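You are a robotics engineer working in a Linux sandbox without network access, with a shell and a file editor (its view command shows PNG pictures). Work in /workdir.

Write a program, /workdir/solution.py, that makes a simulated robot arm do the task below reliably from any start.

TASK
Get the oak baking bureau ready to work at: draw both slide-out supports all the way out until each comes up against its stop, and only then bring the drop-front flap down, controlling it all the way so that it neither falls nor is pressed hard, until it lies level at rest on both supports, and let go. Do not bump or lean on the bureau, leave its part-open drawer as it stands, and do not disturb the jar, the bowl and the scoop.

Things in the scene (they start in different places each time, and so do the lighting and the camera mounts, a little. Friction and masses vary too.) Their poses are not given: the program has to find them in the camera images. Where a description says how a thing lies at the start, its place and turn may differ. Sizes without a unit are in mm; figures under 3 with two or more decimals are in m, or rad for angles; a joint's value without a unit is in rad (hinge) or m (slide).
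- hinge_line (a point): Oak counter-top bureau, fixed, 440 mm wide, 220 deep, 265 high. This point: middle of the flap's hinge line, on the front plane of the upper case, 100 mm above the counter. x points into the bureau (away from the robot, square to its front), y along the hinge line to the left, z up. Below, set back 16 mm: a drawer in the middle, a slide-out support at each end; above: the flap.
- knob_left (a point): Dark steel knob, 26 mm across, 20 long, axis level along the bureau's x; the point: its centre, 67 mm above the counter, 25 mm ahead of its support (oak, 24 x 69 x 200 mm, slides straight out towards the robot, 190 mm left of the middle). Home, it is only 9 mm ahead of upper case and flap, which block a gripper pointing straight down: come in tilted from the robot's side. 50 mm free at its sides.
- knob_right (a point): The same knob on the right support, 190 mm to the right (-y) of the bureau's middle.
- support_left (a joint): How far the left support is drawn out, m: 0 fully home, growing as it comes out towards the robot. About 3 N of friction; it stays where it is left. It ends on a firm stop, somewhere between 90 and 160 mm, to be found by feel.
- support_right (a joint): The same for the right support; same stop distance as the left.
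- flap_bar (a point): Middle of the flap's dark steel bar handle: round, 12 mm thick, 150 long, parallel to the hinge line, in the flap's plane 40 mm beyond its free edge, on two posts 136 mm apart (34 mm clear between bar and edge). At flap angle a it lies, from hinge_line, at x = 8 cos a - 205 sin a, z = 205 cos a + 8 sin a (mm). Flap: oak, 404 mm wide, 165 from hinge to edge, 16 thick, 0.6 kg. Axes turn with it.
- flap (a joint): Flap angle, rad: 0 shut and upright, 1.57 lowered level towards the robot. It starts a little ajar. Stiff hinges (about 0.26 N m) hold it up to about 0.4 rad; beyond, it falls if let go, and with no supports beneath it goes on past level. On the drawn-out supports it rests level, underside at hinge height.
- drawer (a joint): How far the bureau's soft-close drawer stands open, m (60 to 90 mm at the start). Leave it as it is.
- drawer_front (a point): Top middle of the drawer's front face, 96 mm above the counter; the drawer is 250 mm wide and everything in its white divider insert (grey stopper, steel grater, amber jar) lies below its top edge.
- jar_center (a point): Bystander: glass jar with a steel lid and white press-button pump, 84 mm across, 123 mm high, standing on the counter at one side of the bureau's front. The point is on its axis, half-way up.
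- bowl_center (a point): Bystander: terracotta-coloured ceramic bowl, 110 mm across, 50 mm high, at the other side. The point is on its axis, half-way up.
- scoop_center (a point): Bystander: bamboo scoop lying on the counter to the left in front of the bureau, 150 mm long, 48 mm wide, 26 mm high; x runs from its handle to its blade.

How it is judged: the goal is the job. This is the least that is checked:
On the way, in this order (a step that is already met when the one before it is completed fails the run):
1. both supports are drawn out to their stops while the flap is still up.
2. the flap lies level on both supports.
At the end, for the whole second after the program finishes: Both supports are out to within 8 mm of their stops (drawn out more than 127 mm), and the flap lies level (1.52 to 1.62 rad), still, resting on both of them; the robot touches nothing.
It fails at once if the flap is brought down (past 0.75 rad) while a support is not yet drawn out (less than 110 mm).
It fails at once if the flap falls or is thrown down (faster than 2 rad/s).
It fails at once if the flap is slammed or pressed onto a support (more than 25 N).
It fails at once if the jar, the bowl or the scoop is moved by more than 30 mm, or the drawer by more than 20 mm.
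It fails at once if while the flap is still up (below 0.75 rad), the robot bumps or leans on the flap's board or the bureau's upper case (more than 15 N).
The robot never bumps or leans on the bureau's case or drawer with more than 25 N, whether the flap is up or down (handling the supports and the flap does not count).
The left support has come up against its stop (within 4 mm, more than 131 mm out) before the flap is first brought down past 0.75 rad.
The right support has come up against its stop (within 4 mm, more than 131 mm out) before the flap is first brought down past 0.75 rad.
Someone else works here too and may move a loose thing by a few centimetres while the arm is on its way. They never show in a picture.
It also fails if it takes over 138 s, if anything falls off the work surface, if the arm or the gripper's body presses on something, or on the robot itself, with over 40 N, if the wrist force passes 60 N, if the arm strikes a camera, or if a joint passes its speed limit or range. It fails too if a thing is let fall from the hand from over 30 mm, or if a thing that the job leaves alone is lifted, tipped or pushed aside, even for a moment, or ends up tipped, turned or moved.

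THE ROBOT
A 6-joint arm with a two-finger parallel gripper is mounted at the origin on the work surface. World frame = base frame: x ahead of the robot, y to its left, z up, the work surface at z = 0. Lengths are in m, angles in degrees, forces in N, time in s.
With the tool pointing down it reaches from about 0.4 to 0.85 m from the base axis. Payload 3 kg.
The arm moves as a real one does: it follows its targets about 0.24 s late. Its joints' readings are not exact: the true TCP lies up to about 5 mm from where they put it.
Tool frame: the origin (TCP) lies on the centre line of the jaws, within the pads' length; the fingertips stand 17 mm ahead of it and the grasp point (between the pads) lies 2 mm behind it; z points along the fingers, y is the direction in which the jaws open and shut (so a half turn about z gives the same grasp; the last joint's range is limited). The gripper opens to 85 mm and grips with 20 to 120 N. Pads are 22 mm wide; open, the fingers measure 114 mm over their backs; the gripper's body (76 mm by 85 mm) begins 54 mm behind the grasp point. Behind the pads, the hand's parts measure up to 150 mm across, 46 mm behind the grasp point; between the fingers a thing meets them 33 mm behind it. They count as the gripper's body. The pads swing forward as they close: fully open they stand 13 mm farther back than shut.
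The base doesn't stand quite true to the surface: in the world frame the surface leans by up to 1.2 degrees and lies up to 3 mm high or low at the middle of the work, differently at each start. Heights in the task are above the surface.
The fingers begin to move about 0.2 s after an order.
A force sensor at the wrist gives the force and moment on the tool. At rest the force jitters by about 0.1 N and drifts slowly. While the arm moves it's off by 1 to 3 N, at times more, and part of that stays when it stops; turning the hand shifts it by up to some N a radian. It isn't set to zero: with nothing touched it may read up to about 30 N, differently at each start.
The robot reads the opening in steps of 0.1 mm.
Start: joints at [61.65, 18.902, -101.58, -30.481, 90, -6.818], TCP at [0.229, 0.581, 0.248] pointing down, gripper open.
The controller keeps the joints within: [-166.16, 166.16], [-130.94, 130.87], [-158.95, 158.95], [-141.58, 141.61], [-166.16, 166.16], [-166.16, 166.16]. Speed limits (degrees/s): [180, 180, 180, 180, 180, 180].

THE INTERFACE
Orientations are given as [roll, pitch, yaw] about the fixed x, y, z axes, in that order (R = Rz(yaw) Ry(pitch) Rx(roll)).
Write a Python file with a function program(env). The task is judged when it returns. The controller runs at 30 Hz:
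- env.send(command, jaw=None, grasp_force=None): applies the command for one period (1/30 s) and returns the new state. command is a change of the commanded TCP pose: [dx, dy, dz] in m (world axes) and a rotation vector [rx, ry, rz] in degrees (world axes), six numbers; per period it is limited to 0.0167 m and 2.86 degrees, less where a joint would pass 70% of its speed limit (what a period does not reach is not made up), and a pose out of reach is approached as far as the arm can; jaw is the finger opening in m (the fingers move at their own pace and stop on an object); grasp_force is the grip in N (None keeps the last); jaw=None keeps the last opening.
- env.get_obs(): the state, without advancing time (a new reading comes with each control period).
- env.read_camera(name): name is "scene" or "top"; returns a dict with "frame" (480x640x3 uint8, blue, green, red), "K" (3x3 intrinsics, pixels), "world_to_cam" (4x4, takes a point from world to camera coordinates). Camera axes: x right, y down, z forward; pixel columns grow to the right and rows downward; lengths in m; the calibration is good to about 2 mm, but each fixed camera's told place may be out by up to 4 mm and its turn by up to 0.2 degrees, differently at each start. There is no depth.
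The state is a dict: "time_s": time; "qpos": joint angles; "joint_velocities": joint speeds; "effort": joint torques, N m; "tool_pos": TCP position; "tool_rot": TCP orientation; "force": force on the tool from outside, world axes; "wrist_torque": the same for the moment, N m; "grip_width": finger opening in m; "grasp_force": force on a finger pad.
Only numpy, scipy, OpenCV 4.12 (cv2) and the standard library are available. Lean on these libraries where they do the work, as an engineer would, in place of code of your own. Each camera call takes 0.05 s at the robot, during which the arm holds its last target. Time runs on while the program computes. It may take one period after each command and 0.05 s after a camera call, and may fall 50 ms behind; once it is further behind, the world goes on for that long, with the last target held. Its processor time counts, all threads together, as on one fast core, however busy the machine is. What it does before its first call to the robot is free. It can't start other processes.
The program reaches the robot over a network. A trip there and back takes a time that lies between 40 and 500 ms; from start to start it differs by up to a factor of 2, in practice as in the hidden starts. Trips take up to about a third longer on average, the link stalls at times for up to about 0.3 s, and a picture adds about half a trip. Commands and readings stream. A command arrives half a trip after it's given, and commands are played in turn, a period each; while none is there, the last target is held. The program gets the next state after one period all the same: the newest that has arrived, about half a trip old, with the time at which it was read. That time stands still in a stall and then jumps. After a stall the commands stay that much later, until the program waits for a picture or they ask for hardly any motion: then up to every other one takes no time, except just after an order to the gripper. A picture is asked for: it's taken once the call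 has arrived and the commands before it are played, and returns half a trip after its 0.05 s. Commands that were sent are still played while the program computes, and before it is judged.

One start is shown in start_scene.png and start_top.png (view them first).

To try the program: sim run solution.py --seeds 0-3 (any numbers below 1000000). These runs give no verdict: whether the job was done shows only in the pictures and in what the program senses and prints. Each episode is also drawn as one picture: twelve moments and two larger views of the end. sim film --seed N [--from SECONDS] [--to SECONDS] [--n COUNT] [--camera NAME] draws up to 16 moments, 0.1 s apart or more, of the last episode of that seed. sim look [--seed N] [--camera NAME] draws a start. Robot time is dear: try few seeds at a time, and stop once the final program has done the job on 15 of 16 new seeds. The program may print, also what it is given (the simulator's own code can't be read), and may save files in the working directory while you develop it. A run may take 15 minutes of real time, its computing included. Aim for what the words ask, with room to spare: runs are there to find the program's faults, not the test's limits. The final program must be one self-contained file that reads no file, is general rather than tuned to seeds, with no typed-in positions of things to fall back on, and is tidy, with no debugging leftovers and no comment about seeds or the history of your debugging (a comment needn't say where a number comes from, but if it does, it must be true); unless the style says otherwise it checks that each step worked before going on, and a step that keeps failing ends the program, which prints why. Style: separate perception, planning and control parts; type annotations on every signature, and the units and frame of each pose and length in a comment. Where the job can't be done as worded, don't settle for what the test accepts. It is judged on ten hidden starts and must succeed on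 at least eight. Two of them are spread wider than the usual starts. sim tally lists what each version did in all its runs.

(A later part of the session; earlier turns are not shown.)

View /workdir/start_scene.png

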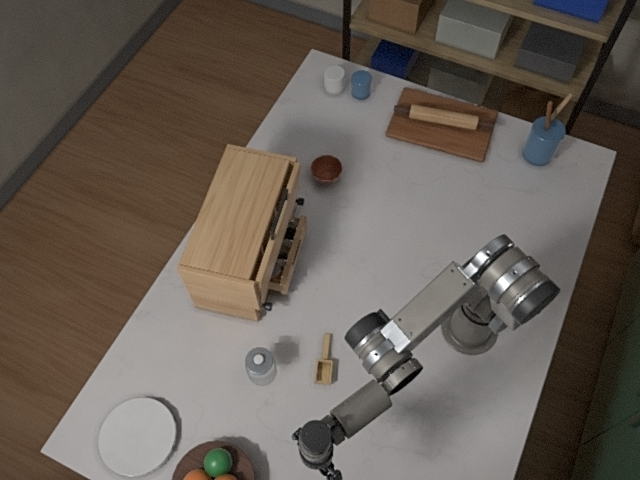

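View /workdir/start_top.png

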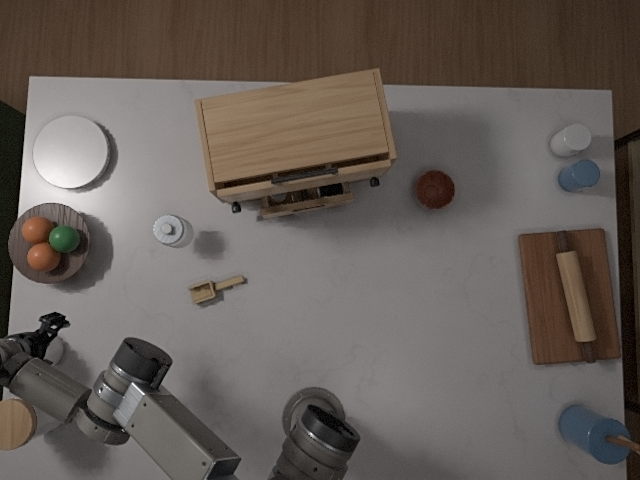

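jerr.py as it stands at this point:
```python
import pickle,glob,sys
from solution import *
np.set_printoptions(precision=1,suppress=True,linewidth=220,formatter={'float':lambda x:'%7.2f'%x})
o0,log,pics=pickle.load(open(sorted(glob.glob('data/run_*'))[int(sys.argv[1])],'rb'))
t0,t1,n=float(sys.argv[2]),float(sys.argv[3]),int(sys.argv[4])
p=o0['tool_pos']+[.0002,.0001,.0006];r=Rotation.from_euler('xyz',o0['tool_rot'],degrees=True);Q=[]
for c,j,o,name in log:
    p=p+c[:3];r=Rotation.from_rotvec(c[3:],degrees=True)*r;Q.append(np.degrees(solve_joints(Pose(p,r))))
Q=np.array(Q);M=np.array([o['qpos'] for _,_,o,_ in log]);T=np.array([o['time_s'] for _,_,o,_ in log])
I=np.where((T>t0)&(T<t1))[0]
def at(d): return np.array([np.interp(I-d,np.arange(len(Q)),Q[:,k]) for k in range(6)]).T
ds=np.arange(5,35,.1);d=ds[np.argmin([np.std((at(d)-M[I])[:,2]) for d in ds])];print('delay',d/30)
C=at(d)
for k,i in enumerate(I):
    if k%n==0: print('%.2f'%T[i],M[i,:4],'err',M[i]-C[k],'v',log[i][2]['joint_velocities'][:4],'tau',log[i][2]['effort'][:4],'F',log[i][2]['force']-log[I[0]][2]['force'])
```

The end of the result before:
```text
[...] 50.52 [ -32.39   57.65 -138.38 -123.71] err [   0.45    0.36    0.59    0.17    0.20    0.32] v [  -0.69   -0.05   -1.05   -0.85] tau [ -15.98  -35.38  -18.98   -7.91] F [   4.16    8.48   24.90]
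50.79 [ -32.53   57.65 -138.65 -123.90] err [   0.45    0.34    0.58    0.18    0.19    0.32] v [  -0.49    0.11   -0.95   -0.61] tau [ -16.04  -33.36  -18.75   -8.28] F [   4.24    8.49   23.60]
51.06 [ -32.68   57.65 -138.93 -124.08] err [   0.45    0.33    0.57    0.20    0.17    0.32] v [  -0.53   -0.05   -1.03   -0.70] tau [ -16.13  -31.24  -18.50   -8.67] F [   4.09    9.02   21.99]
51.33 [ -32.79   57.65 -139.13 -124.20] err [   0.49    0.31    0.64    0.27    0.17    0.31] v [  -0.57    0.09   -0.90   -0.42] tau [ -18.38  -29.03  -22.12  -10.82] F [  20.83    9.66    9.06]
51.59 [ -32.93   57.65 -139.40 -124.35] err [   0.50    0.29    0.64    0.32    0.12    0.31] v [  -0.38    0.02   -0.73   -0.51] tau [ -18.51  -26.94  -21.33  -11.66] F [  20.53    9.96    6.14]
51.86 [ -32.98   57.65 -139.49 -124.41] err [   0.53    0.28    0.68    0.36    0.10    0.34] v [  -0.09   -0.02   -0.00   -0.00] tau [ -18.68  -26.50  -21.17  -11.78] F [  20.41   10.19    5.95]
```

```bash
cd /workdir; cat solution.py > exp.py; cat >> exp.py <<'E'

def program(env):
    global BAR_DEPTH
    job=Job(env);arm=job.arm;b=job.bureau
    a=measure_flap(job.views,b,np.arange(0,.6,.005));path=plan_lowering(b)
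    arm.step(arm.target,.05);arm.follow(route_from_above(arm.target,backed_off(path.pose(a),.05)))
    arm.look()
    for BAR_DEPTH in (-.011,-.017):
        arm.approach(path.pose(a));arm.wait(.6,.016)
        for w in np.arange(.016,0,-.00025): arm.step(arm.target,w)
        arm.wait(1.0);arm.look();arm.wait(1.0,.03)
E
cat harness.txt >> exp.py; sim run exp.py --seeds 12; python3 - <<'E'
import pickle,glob,numpy as np
o0,log,pics=pickle.load(open(sorted(glob.glob('/workdir/data/run_*'))[-1],'rb'))
for i,(c,j,o,n) in enumerate(log):
    if o['grip_width']<.0155 and i%3==0: print('%.2f'%o['time_s'],j and round(j*1e3,2),'w %.2f g %.1f'%(o['grip_width']*1e3,o['grasp_force']),o['force'].round(1))
E
```

```text
seed 12: ran (24.46 s, 0.11 s of it while the program computed)
  peaks (forces smoothed over 0.04 s; joint_speed as a share of its limit): {'wrist_N': 4.2, 'joint_speed': 0.29}
  printed:
    data/run_1799217243717.pkl
seed 12 drawn, picture: /workdir/pics/film_17_12.png
1 run
11.24 10.5 w 14.87 g 0.9 [ 0.7  8.7 -0.2]
11.36 9.75 w 13.90 g 0.9 [ 0.6  8.8 -0.7]
11.45 9.0 w 13.34 g 1.0 [ 0.6  8.7 -0.4]
11.55 8.25 w 12.51 g 1.0 [ 0.7  8.9 -0.6]
11.66 7.5 w 11.68 g 6.0 [0.5 8.9 0.4]
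11.76 6.75 w 11.40 g 19.6 [0.3 8.9 1.4]
11.85 6.0 w 11.40 g 19.5 [0.4 8.9 1.6]
11.96 5.25 w 11.40 g 19.5 [0.2 8.9 1.6]
12.06 4.5 w 11.40 g 19.5 [0.4 8.9 1.7]
12.16 3.75 w 11.40 g 19.5 [0.3 8.8 1.6]
12.26 3.0 w 11.40 g 19.5 [0.4 8.9 1.6]
12.35 2.25 w 11.40 g 19.5 [0.3 9.  1.6]
12.45 1.5 w 11.40 g 19.5 [0.4 8.8 1.6]
12.56 0.75 w 11.40 g 19.5 [0.3 9.  1.7]
12.64 None w 11.40 g 19.5 [0.2 8.9 1.4]
12.75 None w 11.40 g 19.5 [0.3 8.9 1.6]
12.86 None w 11.40 g 19.5 [0.2 8.8 1.6]
12.96 None w 11.40 g 19.5 [0.4 8.9 1.6]
13.05 None w 11.40 g 19.5 [0.4 9.  1.7]
13.16 None w 11.40 g 19.5 [0.2 8.8 1.6]
13.26 None w 11.40 g 19.5 [0.1 8.8 1.6]
13.36 None w 11.40 g 19.5 [0.2 9.  1.6]
13.45 None w 11.40 g 19.5 [0.3 9.  1.6]
13.56 None w 11.40 g 19.5 [0.1 8.9 1.8]
14.81 30.0 w 11.40 g 19.5 [0.4 8.9 1.6]
14.91 30.0 w 11.40 g 19.5 [0.4 8.9 1.6]
15.01 30.0 w 11.40 g 19.5 [0.3 8.9 1.7]
15.09 30.0 w 11.40 g 19.5 [0.3 8.9 1.8]
15.21 30.0 w 11.40 g 19.5 [0.4 8.9 1.7]
15.30 30.0 w 11.40 g 19.5 [0.3 8.9 1.6]
18.20 11.0 w 15.29 g 0.0 [ 2.8  9.  -2. ]
18.31 10.25 w 14.46 g 0.0 [ 2.6  9.  -2. ]
18.40 9.5 w 13.76 g 0.0 [ 2.7  8.9 -1.9]
18.51 8.75 w 12.93 g 0.0 [ 2.7  8.9 -2. ]
18.60 8.0 w 12.23 g 0.0 [ 2.6  8.8 -1.9]
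18.71 7.25 w 11.54 g 8.0 [ 2.7  8.9 -2.1]
18.80 6.5 w 11.12 g 18.3 [ 2.9  8.8 -2.7]
18.91 5.75 w 11.12 g 19.4 [ 3.   8.8 -2.8]
19.00 5.0 w 11.12 g 19.4 [ 3.   8.9 -2.6]
19.11 4.25 w 11.12 g 19.4 [ 3.   8.7 -2.7]
19.20 3.5 w 11.12 g 19.4 [ 3.   8.7 -2.6]
19.29 2.75 w 11.12 g 19.4 [ 3.   8.9 -2.8]
19.41 2.0 w 11.12 g 19.4 [ 2.9  8.9 -2.7]
19.51 1.25 w 11.12 g 19.4 [ 3.   8.9 -2.7]
19.61 0.5 w 11.12 g 19.4 [ 2.9  8.9 -2.7]
19.71 None w 11.12 g 19.4 [ 2.9  8.8 -2.6]
19.80 None w 11.12 g 19.4 [ 3.   8.9 -2.8]
19.91 None w 11.12 g 19.4 [ 3.   8.8 -2.7]
19.99 None w 11.12 g 19.4 [ 2.9  8.8 -2.8]
20.11 None w 11.12 g 19.4 [ 2.9  8.9 -2.6]
20.21 None w 11.12 g 19.4 [ 3.   8.8 -2.8]
20.31 None w 11.12 g 19.4 [ 3.   8.8 -2.8]
20.41 None w 11.12 g 19.4 [ 2.9  8.9 -2.6]
20.49 None w 11.12 g 19.4 [ 3.   8.8 -2.8]
20.61 None w 11.12 g 19.4 [ 3.   8.9 -2.7]
21.87 30.0 w 11.12 g 19.4 [ 2.8  8.9 -2.7]
21.97 30.0 w 11.12 g 19.4 [ 3.   8.9 -2.7]
22.07 30.0 w 11.12 g 19.4 [ 3.   8.8 -2.6]
22.16 30.0 w 11.12 g 19.4 [ 2.9  9.  -2.8]
22.26 30.0 w 11.12 g 19.4 [ 2.9  8.9 -2.7]
22.37 30.0 w 13.48 g 0.0 [ 2.6  9.  -1.7]
```

```bash
cd /workdir; python3 jerr.py 1 10.5 31 10 | cut -c1-175;  python3 jerr.py 3 7 26 10 | cut -c1-175
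```

```text
delay 0.49999999999999883
10.52 [  27.64   69.74 -113.36 -130.85] err [  -0.18    0.08    0.07   -0.09   -0.03   -0.07] v [  -0.37    0.45   -0.15    1.26] tau [ -13.72  -19.07   14.76    0.72] F [   0
10.85 [  26.96   69.74 -113.64 -131.22] err [   0.14    0.24    0.40    0.24   -0.10    0.11] v [  -1.36    0.00   -1.93   -1.77] tau [ -15.67  -42.51  -10.71  -12.55] F [  -1
11.19 [  26.82   69.74 -113.93 -131.51] err [  -0.00    0.24    0.11   -0.04   -0.01   -0.01] v [  -0.11    0.05   -0.20   -0.49] tau [ -15.94  -65.63  -10.80  -12.59] F [  -0
11.52 [  26.80   69.69 -113.97 -131.55] err [  -0.02    0.19    0.07   -0.08   -0.00   -0.02] v [  -0.04   -0.95    0.00   -0.01] tau [ -15.96  -76.08  -10.85  -12.74] F [  -0
11.84 [  26.80   69.59 -113.97 -131.55] err [  -0.02    0.10    0.07   -0.08   -0.00   -0.02] v [  -0.05   -0.01   -0.02   -0.04] tau [ -15.97  -76.38  -11.41  -13.30] F [  -0
12.18 [  26.80   69.58 -113.97 -131.55] err [  -0.02    0.09    0.07   -0.08   -0.00   -0.02] v [  -0.08   -0.22   -0.07   -0.10] tau [ -15.98  -76.39  -12.02  -13.88] F [  -0
12.53 [  26.80   69.58 -113.97 -131.55] err [  -0.02    0.09    0.07   -0.08   -0.00   -0.02] v [   0.15    0.16   -0.07   -0.02] tau [ -16.00  -76.41  -12.62  -14.46] F [  -0
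12.86 [  26.80   69.58 -113.97 -131.63] err [  -0.02    0.09    0.07   -0.16   -0.00   -0.02] v [  -0.04   -0.03    0.10    0.12] tau [ -16.01  -76.42  -13.04  -12.42] F [  -0
13.18 [  26.77   69.58 -113.97 -131.65] err [  -0.05    0.09    0.07   -0.19   -0.01   -0.02] v [  -0.11   -0.10    0.18    0.11] tau [ -15.32  -76.43  -13.05  -11.70] F [  -1
13.52 [  26.77   69.58 -113.98 -131.65] err [  -0.05    0.09    0.07   -0.19   -0.01   -0.02] v [  -0.01   -0.16   -0.03    0.07] tau [ -15.38  -76.63  -13.13  -11.74] F [  -1
13.84 [  26.77   69.58 -113.97 -131.65] err [  -0.05    0.09    0.08   -0.19   -0.01   -0.02] v [   0.06    0.07    0.06    0.04] tau [ -15.48  -77.06  -13.33  -11.74] F [  -1
14.19 [  26.77   69.58 -113.97 -131.65] err [  -0.05    0.09    0.08   -0.19   -0.01   -0.02] v [   0.05   -0.12   -0.02    0.04] tau [ -15.53  -77.13  -13.38  -11.75] F [  -1
14.53 [  26.77   69.58 -113.97 -131.65] err [  -0.05    0.09    0.08   -0.18   -0.01   -0.02] v [  -0.00   -0.07    0.04    0.02] tau [ -15.57  -77.16  -13.41  -11.77] F [  -1
14.86 [  26.77   69.58 -113.97 -131.65] err [  -0.05    0.09    0.08   -0.18   -0.01   -0.02] v [   0.10   -0.07   -0.03   -0.01] tau [ -13.51  -78.04  -14.38   -8.95] F [  -1
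15.18 [  26.77   69.52 -114.08 -131.65] err [  -0.05    0.05   -0.01   -0.19    0.00   -0.02] v [  -0.07   -0.37   -0.59   -0.01] tau [ -10.61  -77.04  -11.51   -4.75] F [   1
15.52 [  26.79   69.17 -114.62 -131.46] err [  -0.07    0.04   -0.03   -0.20    0.06   -0.17] v [   0.19   -1.95   -2.66    1.56] tau [  -3.66  -78.77  -11.21    1.65] F [   1
15.85 [  26.80   68.34 -115.81 -130.93] err [  -0.16    0.01   -0.01   -0.18    0.28   -0.22] v [  -0.04   -3.22   -4.37    1.86] tau [   4.08  -76.96  -12.68    2.25] F [  -0
16.18 [  26.87   67.12 -117.55 -130.15] err [  -0.25   -0.00    0.01   -0.20    0.48   -0.23] v [   0.59   -4.35   -6.03    2.90] tau [   7.81  -75.25  -13.66    2.82] F [  -1
16.52 [  27.07   65.56 -119.71 -129.02] err [  -0.28   -0.01    0.03   -0.22    0.47   -0.23] v [   0.83   -5.04   -6.98    3.97] tau [   9.62  -73.99  -14.01    3.21] F [  -0
16.85 [  27.31   63.74 -122.07 -127.59] err [  -0.32   -0.00    0.04   -0.24    0.44   -0.24] v [   0.75   -5.67   -7.46    4.60] tau [  11.23  -72.77  -14.19    3.46] F [   0
17.18 [  27.56   61.78 -124.45 -125.93] err [  -0.33    0.01    0.05   -0.26    0.37   -0.25] v [   0.86   -5.98   -7.00    5.17] tau [  11.69  -71.67  -14.29    3.56] F [   0
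17.51 [  27.80   59.86 -126.63 -124.19] err [  -0.33    0.07    0.12   -0.32    0.25   -0.27] v [   0.80   -5.80   -6.33    5.26] tau [  11.11  -70.85  -14.32    3.48] F [   0
17.84 [  28.02   58.01 -128.59 -122.41] err [  -0.33    0.08    0.12   -0.35    0.17   -0.27] v [   0.60   -5.24   -5.54    5.02] tau [  11.37  -69.85  -14.21    3.44] F [   0
18.18 [  28.20   56.39 -130.19 -120.77] err [  -0.34    0.06    0.09   -0.33    0.13   -0.26] v [   0.34   -4.18   -3.92    4.48] tau [  12.07  -68.80  -13.99    3.40] F [   1
18.52 [  28.34   55.19 -131.30 -119.50] err [  -0.35    0.07    0.09   -0.36    0.09   -0.27] v [   0.46   -2.89   -2.65    3.20] tau [  12.70  -68.01  -13.68    3.29] F [   0
18.86 [  28.42   54.46 -131.94 -118.71] err [  -0.36    0.08    0.08   -0.36    0.05   -0.27] v [   0.32   -1.28   -1.17    1.63] tau [  13.19  -67.50  -13.33    3.10] F [   1
19.18 [  28.47   54.26 -132.18 -118.54] err [  -0.36    0.07    0.04   -0.36    0.03   -0.24] v [   0.35   -0.09   -0.82    0.08] tau [  15.55  -66.18  -13.52    3.37] F [   2
19.52 [  28.52   54.19 -132.36 -118.55] err [  -0.36   -0.00    0.08   -0.17    0.03   -0.22] v [   0.08   -0.10   -0.54   -0.24] tau [  19.77  -58.76  -16.05   -0.70] F [   4
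19.85 [  28.58   54.13 -132.54 -118.56] err [  -0.35   -0.06    0.13    0.04   -0.03   -0.20] v [   0.21   -0.38   -0.61    0.09] tau [  18.50  -53.38  -18.76   -6.55] F [   3
20.18 [  28.62   54.09 -132.82 -118.74] err [  -0.33   -0.03    0.12    0.05   -0.02   -0.22] v [   0.30   -0.40   -0.91   -0.18] tau [  17.50  -56.23  -17.49   -6.45] F [   3
20.52 [  28.66   53.98 -133.13 -118.82] err [  -0.31   -0.02    0.09    0.11   -0.00   -0.18] v [   0.32   -0.37   -0.81   -0.15] tau [  16.51  -59.09  -16.51   -8.10] F [   3
20.85 [  28.71   53.89 -133.41 -118.92] err [  -0.30    0.02    0.08    0.16    0.02   -0.21] v [   0.04   -0.24   -0.85   -0.16] tau [  15.90  -61.37  -15.56   -9.33] F [   2
21.18 [  28.75   53.83 -133.69 -119.05] err [  -0.29    0.03    0.06    0.20    0.03   -0.18] v [   0.25   -0.12   -1.00   -0.47] tau [  15.66  -63.01  -14.85  -10.23] F [   2
21.52 [  28.79   53.79 -133.94 -119.21] err [  -0.29    0.05    0.05    0.22    0.05   -0.19] v [   0.10   -0.03   -0.68   -0.66] tau [  15.65  -64.12  -14.41  -10.85] F [   2
21.86 [  28.83   53.77 -134.19 -119.40] err [  -0.29    0.06    0.04    0.23    0.07   -0.19] v [   0.31   -0.10   -0.78   -0.72] tau [  16.31  -64.70  -14.16  -11.73] F [   2
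22.18 [  28.90   53.77 -134.47 -119.65] err [  -0.27    0.07   -0.01    0.18    0.07   -0.14] v [   0.04    0.02   -0.79   -0.78] tau [  20.19  -63.92  -11.86  -13.54] F [   4
22.52 [  28.94   53.77 -134.71 -119.87] err [  -0.27    0.06   -0.02    0.19    0.09   -0.12] v [  -0.04    0.09   -0.62   -0.72] tau [  19.94  -61.57  -11.50  -14.18] F [   3
22.85 [  28.97   53.77 -134.95 -120.08] err [  -0.26    0.02   -0.03    0.25    0.10   -0.14] v [   0.03   -0.03   -0.63   -0.63] tau [  19.11  -56.65  -10.83  -15.32] F [   3
23.18 [  29.01   53.78 -135.19 -120.30] err [  -0.24   -0.04   -0.04    0.30    0.11   -0.16] v [   0.21    0.01   -0.90   -0.55] tau [  18.29  -50.00   -9.96  -16.75] F [   3
23.52 [  29.05   53.78 -135.43 -120.53] err [  -0.23   -0.12   -0.07    0.37    0.13   -0.12] v [  -0.06   -0.21   -0.56   -0.56] tau [  17.73  -40.47   -8.77  -18.59] F [   3
23.85 [  29.08   53.78 -135.66 -120.76] err [  -0.22   -0.22   -0.10    0.45    0.14   -0.15] v [   0.15   -0.04   -0.65   -0.65] tau [  18.09  -26.09   -6.66  -21.48] F [   3
24.18 [  29.12   53.88 -135.85 -121.10] err [  -0.22   -0.28   -0.10    0.44    0.16   -0.11] v [   0.04    0.55   -0.61   -1.27] tau [  18.02  -21.67   -7.05  -21.14] F [   2
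24.52 [  29.15   54.08 -135.99 -121.56] err [  -0.22   -0.31   -0.07    0.37    0.16   -0.14] v [   0.09    0.62   -0.45   -1.43] tau [  18.13  -18.54   -8.65  -19.16] F [   3
24.85 [  29.17   54.28 -136.13 -122.02] err [  -0.22   -0.35   -0.05    0.30    0.17   -0.11] v [   0.21    0.56   -0.47   -1.36] tau [  18.21  -15.53  -10.19  -17.21] F [   3
25.18 [  29.21   54.44 -136.28 -122.43] err [  -0.22   -0.38   -0.02    0.25    0.18   -0.14] v [   0.13    0.56   -0.40   -1.05] tau [  18.18  -13.26  -11.38  -15.73] F [   3
25.52 [  29.24   54.57 -136.47 -122.81] err [  -0.22   -0.39   -0.01    0.20    0.19   -0.17] v [   0.13    0.35   -0.58   -1.05] tau [  18.02  -11.61  -12.27  -14.67] F [   3
25.85 [  29.27   54.67 -136.66 -123.14] err [  -0.22   -0.40    0.00    0.17    0.20   -0.14] v [   0.13    0.22   -0.72   -0.94] tau [  17.82  -10.57  -12.87  -14.02] F [   3
26.19 [  29.38   54.90 -136.84 -123.65] err [  -0.15   -0.25    0.03   -0.06    0.05   -0.08] v [   0.60    1.42   -0.28   -2.51] tau [  17.43   -5.72  -15.29  -10.96] F [   3
26.52 [  29.46   55.05 -137.02 -124.03] err [  -0.10   -0.17    0.06   -0.17   -0.04   -0.07] v [  -0.01   -0.02   -0.77   -0.75] tau [  17.81   -3.48  -16.62   -9.37] F [   3
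26.85 [  29.50   55.07 -137.25 -124.25] err [  -0.10   -0.18    0.06   -0.15   -0.03   -0.09] v [   0.15    0.13   -0.83   -0.62] tau [  17.53   -3.87  -16.56   -9.63] F [   3
27.18 [  29.54   55.07 -137.50 -124.46] err [  -0.09   -0.15    0.06   -0.14   -0.01   -0.06] v [   0.31    0.06   -0.68   -0.64] tau [  17.03   -5.83  -16.39  -10.04] F [   3
27.52 [  29.59   55.07 -137.75 -124.66] err [  -0.08   -0.13    0.06   -0.12    0.00   -0.10] v [   0.22    0.05   -0.65   -0.61] tau [  16.63   -7.53  -16.20  -10.47] F [   2
27.85 [  29.63   55.07 -137.99 -124.85] err [  -0.08   -0.13    0.05   -0.10    0.02   -0.07] v [   0.11   -0.10   -0.64   -0.68] tau [  16.38   -7.98  -15.86  -11.06] F [   2
28.18 [  29.68   55.13 -138.23 -125.13] err [  -0.07   -0.08    0.04   -0.15    0.03   -0.04] v [   0.08    0.51   -0.51   -1.04] tau [  17.25   -5.18  -16.23  -10.35] F [   3
28.52 [  29.73   55.16 -138.46 -125.37] err [  -0.07   -0.06    0.04   -0.16    0.05   -0.08] v [   0.23    0.06   -0.56   -0.83] tau [  17.35   -4.82  -16.31  -10.49] F [   3
28.86 [  29.78   55.19 -138.70 -125.59] err [  -0.06   -0.05    0.04   -0.14    0.04   -0.06] v [  -0.10    0.14   -0.72   -0.51] tau [  16.65   -5.44  -16.18  -10.94] F [   3
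29.18 [  29.83   55.20 -138.93 -125.80] err [  -0.06   -0.04    0.04   -0.12    0.06   -0.03] v [   0.07    0.20   -0.74   -0.76] tau [  16.43   -6.00  -15.98  -11.37] F [   2
29.52 [  29.87   55.24 -139.16 -126.04] err [  -0.05   -0.03    0.04   -0.12    0.07   -0.07] v [   0.16    0.09   -0.67   -0.96] tau [  16.54   -5.98  -16.02  -11.40] F [   3
29.85 [  29.92   55.29 -139.39 -126.29] err [  -0.05   -0.01    0.03   -0.13    0.08   -0.05] v [   0.35    0.23   -0.74   -0.78] tau [  16.22   -5.95  -16.19  -11.40] F [   2
30.18 [  29.98   55.34 -139.61 -126.54] err [  -0.04    0.01    0.04   -0.14    0.06   -0.03] v [   0.15    0.12   -0.63   -0.69] tau [  16.05   -5.74  -16.36  -11.32] F [   2
30.52 [  30.03   55.39 -139.84 -126.79] err [  -0.03    0.02    0.03   -0.14    0.06   -0.01] v [   0.20    0.19   -0.58   -0.71] tau [  15.89   -5.70  -16.47  -11.34] F [   2
30.85 [  30.09   55.44 -140.06 -127.04] err [  -0.03    0.04    0.03   -0.15    0.05   -0.06] v [   0.02    0.08   -0.58   -0.74] tau [  15.80   -5.70  -16.55  -11.37] F [   2
delay 0.5466666666666653
7.01 [  29.63   64.00 -121.09 -132.40] err [   0.18    0.34    0.34   -0.11   -0.12   -0.11] v [  -0.04    2.94    3.43   -0.06] tau [ -19.25  -13.43   18.75  -12.24] F [   0.
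7.33 [  28.92   65.24 -119.67 -132.40] err [  -0.03    0.38    0.40   -0.15   -0.02   -0.12] v [  -2.58    4.41    5.35    0.10] tau [ -16.18  -13.70   18.94   -9.51] F [  -0.
7.66 [  28.18   66.80 -117.79 -132.40] err [  -0.11    0.33    0.36   -0.27    0.04   -0.11] v [  -2.21    4.94    5.95   -0.01] tau [ -16.16  -14.34   19.05   -0.97] F [  -0.
8.00 [  27.51   68.41 -115.79 -132.06] err [  -0.11    0.31    0.34   -0.15    0.05   -0.10] v [  -1.75    4.26    5.52    1.09] tau [ -16.07  -15.25   19.08    2.69] F [  -0.
8.34 [  27.03   69.61 -114.25 -131.78] err [  -0.07    0.21    0.23   -0.09    0.03   -0.07] v [  -1.02    2.42    3.37    0.57] tau [ -15.95  -16.18   18.96    2.66] F [   0.
8.67 [  26.83   70.11 -113.60 -131.66] err [  -0.01    0.06    0.03   -0.11   -0.01   -0.01] v [  -0.22    0.37    0.73    0.21] tau [ -15.88  -16.67   18.81    2.65] F [  -0.
9.01 [  26.80   70.17 -113.51 -131.64] err [  -0.01    0.08    0.06   -0.10   -0.00   -0.02] v [   0.08    0.12   -0.03   -0.02] tau [ -15.96  -16.59   18.85    2.67] F [  -0.
9.34 [  26.80   70.18 -113.50 -131.64] err [  -0.02    0.08    0.06   -0.10   -0.00   -0.02] v [   0.04   -0.05    0.10   -0.16] tau [ -15.95  -16.59   18.85    2.66] F [  -0.
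9.67 [  26.80   70.18 -113.50 -131.64] err [  -0.02    0.09    0.06   -0.10   -0.00   -0.02] v [   0.15    0.00    0.04   -0.04] tau [ -15.99  -16.56   18.87    2.67] F [  -0.
10.00 [  26.80   70.18 -113.50 -131.64] err [  -0.02    0.09    0.07   -0.10   -0.00   -0.02] v [  -0.03   -0.10   -0.07   -0.03] tau [ -16.01  -16.57   18.87    2.69] F [  -0
10.33 [  26.80   70.18 -113.50 -131.64] err [  -0.02    0.09    0.07   -0.10   -0.00   -0.02] v [  -0.19   -0.09   -0.14    0.12] tau [ -16.03  -16.57   18.88    2.70] F [  -0
10.67 [  26.80   70.18 -113.50 -131.64] err [  -0.02    0.09    0.06   -0.10   -0.00   -0.02] v [   0.00    0.10    0.12    0.10] tau [ -16.05  -16.57   18.87    2.71] F [  -0
11.00 [  26.80   70.18 -113.50 -131.64] err [  -0.02    0.09    0.07   -0.10   -0.00   -0.02] v [   0.12    0.02   -0.02    0.08] tau [ -16.05  -16.56   18.87    2.72] F [  -0
11.34 [  26.80   70.18 -113.50 -131.64] err [  -0.02    0.08    0.06   -0.10   -0.00   -0.02] v [   0.08   -0.04    0.04    0.00] tau [ -16.06  -16.56   18.87    2.72] F [  -0
11.67 [  26.80   70.18 -113.50 -131.64] err [  -0.02    0.08    0.07   -0.10   -0.00   -0.02] v [  -0.04   -0.08    0.01    0.01] tau [ -16.06  -16.57   18.88    2.72] F [  -0
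12.01 [  26.80   70.18 -113.50 -131.64] err [  -0.02    0.09    0.06   -0.10   -0.00   -0.02] v [  -0.04    0.03   -0.10   -0.06] tau [ -16.07  -16.57   18.87    2.71] F [  -0
12.33 [  26.80   70.18 -113.50 -131.64] err [  -0.02    0.09    0.07   -0.10   -0.00   -0.02] v [  -0.05   -0.09   -0.06    0.02] tau [ -16.05  -16.56   18.87    2.72] F [  -0
12.67 [  26.73   70.18 -113.50 -131.65] err [  -0.09    0.08    0.07   -0.10   -0.02   -0.02] v [   0.03   -0.11   -0.12    0.09] tau [ -12.94  -16.56   18.87    2.72] F [  -1
13.00 [  26.69   70.18 -113.50 -131.64] err [  -0.12    0.08    0.06   -0.10    0.04   -0.10] v [   0.06    0.10   -0.05   -0.05] tau [ -16.03  -18.44   15.19    0.80] F [  -0
13.34 [  26.63   70.18 -113.50 -131.65] err [  -0.05    0.10    0.14   -0.02   -0.02   -0.00] v [  -0.12    0.09    0.03   -0.07] tau [ -14.35  -21.23    9.10   -2.64] F [  -1
13.67 [  26.63   70.18 -113.50 -131.65] err [  -0.04    0.10    0.15   -0.01   -0.02    0.01] v [  -0.01   -0.07    0.03    0.08] tau [ -15.12  -21.35    8.83   -2.81] F [  -2
14.01 [  26.63   70.18 -113.50 -131.65] err [  -0.03    0.11    0.16   -0.00   -0.03   -0.05] v [  -0.12   -0.01   -0.07    0.02] tau [ -15.59  -21.51    8.49   -2.99] F [  -2
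14.33 [  26.63   70.18 -113.50 -131.65] err [  -0.03    0.11    0.16    0.00   -0.03   -0.04] v [   0.05    0.05   -0.00   -0.03] tau [ -15.96  -21.86    8.07   -3.14] F [  -2
14.67 [  26.63   70.18 -113.50 -131.65] err [  -0.03    0.17    0.26   -0.03   -0.03   -0.06] v [  -0.09   -0.13   -0.06   -0.12] tau [ -14.55  -44.82   -9.75   -0.39] F [  -2
15.00 [  26.66   69.82 -114.26 -131.58] err [  -0.06    0.34    0.32   -0.27    0.05   -0.29] v [   0.11   -2.56   -3.79    1.71] tau [  -9.29  -65.48  -17.26    7.23] F [   2
15.34 [  26.66   68.67 -115.95 -130.87] err [  -0.19    0.23    0.20   -0.20    0.39   -0.27] v [   0.03   -3.99   -5.95    2.68] tau [  -0.20  -64.68  -18.50    7.41] F [  -0
15.66 [  26.75   67.21 -118.03 -129.88] err [  -0.29    0.25    0.27   -0.21    0.63   -0.28] v [   0.74   -5.05   -7.29    3.62] tau [   4.24  -63.93  -19.22    7.55] F [  -1
16.00 [  26.98   65.33 -120.60 -128.46] err [  -0.31    0.18    0.20   -0.14    0.60   -0.25] v [   0.79   -5.96   -7.66    4.64] tau [   6.30  -63.28  -19.22    7.63] F [  -0
16.34 [  27.25   63.25 -123.24 -126.73] err [  -0.35    0.13    0.15   -0.08    0.55   -0.24] v [   0.67   -6.26   -7.50    5.28] tau [   8.20  -62.34  -19.14    7.75] F [  -0
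16.67 [  27.51   61.24 -125.62 -124.93] err [  -0.38    0.20    0.25   -0.13    0.45   -0.28] v [   0.69   -6.06   -6.93    5.57] tau [   8.81  -61.69  -18.99    7.65] F [   0
17.00 [  27.76   59.30 -127.75 -123.08] err [  -0.38    0.25    0.32   -0.16    0.32   -0.30] v [   0.81   -5.33   -5.69    5.32] tau [   8.51  -61.09  -18.81    7.44] F [   0
17.33 [  27.95   57.64 -129.44 -121.41] err [  -0.40    0.33    0.40   -0.23    0.25   -0.33] v [   0.57   -4.29   -4.34    4.47] tau [   9.58  -60.18  -18.48    7.36] F [   0
17.67 [  28.09   56.43 -130.61 -120.13] err [  -0.43    0.41    0.48   -0.32    0.19   -0.36] v [   0.42   -2.87   -2.68    3.04] tau [  10.40  -59.34  -18.14    7.26] F [   0
18.01 [  28.17   55.75 -131.23 -119.40] err [  -0.45    0.50    0.56   -0.43    0.13   -0.40] v [   0.05   -1.15   -1.01    1.24] tau [  11.08  -58.75  -17.81    7.15] F [   1
18.34 [  28.22   55.60 -131.49 -119.32] err [  -0.46    0.52    0.52   -0.46    0.12   -0.40] v [   0.26   -0.22   -0.85   -0.02] tau [  12.42  -54.96  -19.35    4.36] F [   2
18.67 [  28.26   55.59 -131.80 -119.32] err [  -0.50    0.48    0.53   -0.13    0.14   -0.41] v [   0.20   -0.01   -1.05   -0.13] tau [  14.37  -52.40  -18.95   -4.10] F [   3
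19.00 [  28.31   55.60 -132.15 -119.53] err [  -0.52    0.44    0.51    0.01    0.16   -0.41] v [   0.25    0.04   -1.03   -1.18] tau [  15.12  -48.22  -17.67   -7.30] F [   3
19.33 [  28.37   55.60 -132.50 -119.84] err [  -0.53    0.40    0.49    0.05    0.19   -0.41] v [   0.14    0.02   -1.17   -0.83] tau [  15.39  -43.75  -16.81   -8.33] F [   3
19.68 [  28.43   55.60 -132.86 -120.16] err [  -0.53    0.36    0.46    0.08    0.21   -0.41] v [   0.22   -0.02   -0.92   -0.77] tau [  15.55  -38.87  -15.87   -9.49] F [   3
20.00 [  28.48   55.60 -133.20 -120.47] err [  -0.53    0.32    0.45    0.14    0.24   -0.41] v [   0.26   -0.04   -1.02   -1.01] tau [  15.70  -33.94  -14.92  -10.67] F [   3
20.34 [  28.59   55.60 -133.68 -120.88] err [  -0.49    0.27    0.31    0.09    0.20   -0.28] v [   1.57    0.09   -2.78   -1.90] tau [  18.35  -35.39  -13.35  -12.71] F [   4
20.68 [  28.76   55.60 -134.15 -121.25] err [  -0.38    0.22    0.17    0.08    0.02   -0.23] v [   0.15   -0.05   -0.98   -1.02] tau [  20.98  -31.86  -11.82  -14.17] F [   5
21.01 [  28.82   55.60 -134.50 -121.56] err [  -0.38    0.17    0.15    0.13    0.04   -0.24] v [   0.12    0.13   -1.19   -0.91] tau [  20.66  -25.91  -10.85  -15.73] F [   5
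21.34 [  28.88   55.60 -134.86 -121.88] err [  -0.37    0.12    0.13    0.20    0.06   -0.23] v [   0.26    0.14   -0.96   -1.03] tau [  19.69  -19.64   -9.95  -17.36] F [   4
21.67 [  28.93   55.61 -135.21 -122.21] err [  -0.35    0.06    0.12    0.26    0.09   -0.23] v [   0.33    0.08   -1.00   -1.27] tau [  19.00  -13.19   -9.30  -18.55] F [   4
22.00 [  28.99   55.68 -135.52 -122.63] err [  -0.35    0.08    0.14    0.21    0.10   -0.23] v [   0.07    0.10   -0.96   -1.27] tau [  18.92  -16.16  -10.31  -17.38] F [   4
22.33 [  29.05   55.75 -135.85 -123.01] err [  -0.35    0.08    0.14    0.21    0.13   -0.23] v [   0.14    0.29   -0.91   -1.12] tau [  19.15  -15.86  -10.51  -17.28] F [   4
22.67 [  29.11   55.82 -136.18 -123.40] err [  -0.35    0.08    0.14    0.20    0.15   -0.23] v [   0.08    0.37   -0.85   -1.19] tau [  19.33  -15.58  -10.70  -17.16] F [   4
23.00 [  29.17   55.89 -136.50 -123.78] err [  -0.36    0.08    0.14    0.20    0.17   -0.23] v [   0.12    0.09   -0.98   -1.21] tau [  19.43  -15.32  -10.90  -17.06] F [   4
23.34 [  29.24   55.96 -136.83 -124.18] err [  -0.35    0.08    0.14    0.19    0.19   -0.23] v [   0.11    0.27   -0.93   -1.20] tau [  19.46  -15.05  -11.11  -16.97] F [   4
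23.67 [  29.30   56.04 -137.15 -124.56] err [  -0.35    0.08    0.15    0.19    0.20   -0.23] v [   0.40    0.16   -1.16   -1.22] tau [  18.67  -14.91  -11.39  -16.98] F [   4
24.00 [  29.37   56.12 -137.48 -124.95] err [  -0.34    0.07    0.15    0.19    0.20   -0.23] v [   0.26    0.19   -0.88   -1.14] tau [  18.66  -14.72  -11.58  -16.91] F [   4
24.34 [  29.44   56.21 -137.81 -125.36] err [  -0.34    0.08    0.14    0.18    0.20   -0.23] v [   0.03    0.29   -0.93   -1.04] tau [  18.48  -14.51  -11.81  -16.84] F [   4
24.67 [  29.51   56.30 -138.12 -125.74] err [  -0.34    0.08    0.15    0.19    0.21   -0.23] v [   0.07    0.25   -1.00   -1.21] tau [  18.36  -14.30  -12.02  -16.78] F [   4
25.00 [  29.58   56.39 -138.44 -126.14] err [  -0.33    0.07    0.16    0.18    0.21   -0.23] v [   0.19    0.42   -1.03   -1.07] tau [  18.24  -14.09  -12.23  -16.72] F [   4
25.33 [  29.65   56.48 -138.75 -126.53] err [  -0.33    0.07    0.16    0.18    0.21   -0.23] v [   0.28    0.34   -0.84   -1.30] tau [  18.16  -13.86  -12.45  -16.65] F [   4
25.67 [  29.73   56.58 -139.07 -126.93] err [  -0.33    0.07    0.16    0.18    0.22   -0.23] v [   0.16    0.32   -0.92   -1.15] tau [  18.07  -13.65  -12.65  -16.57] F [   4
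```

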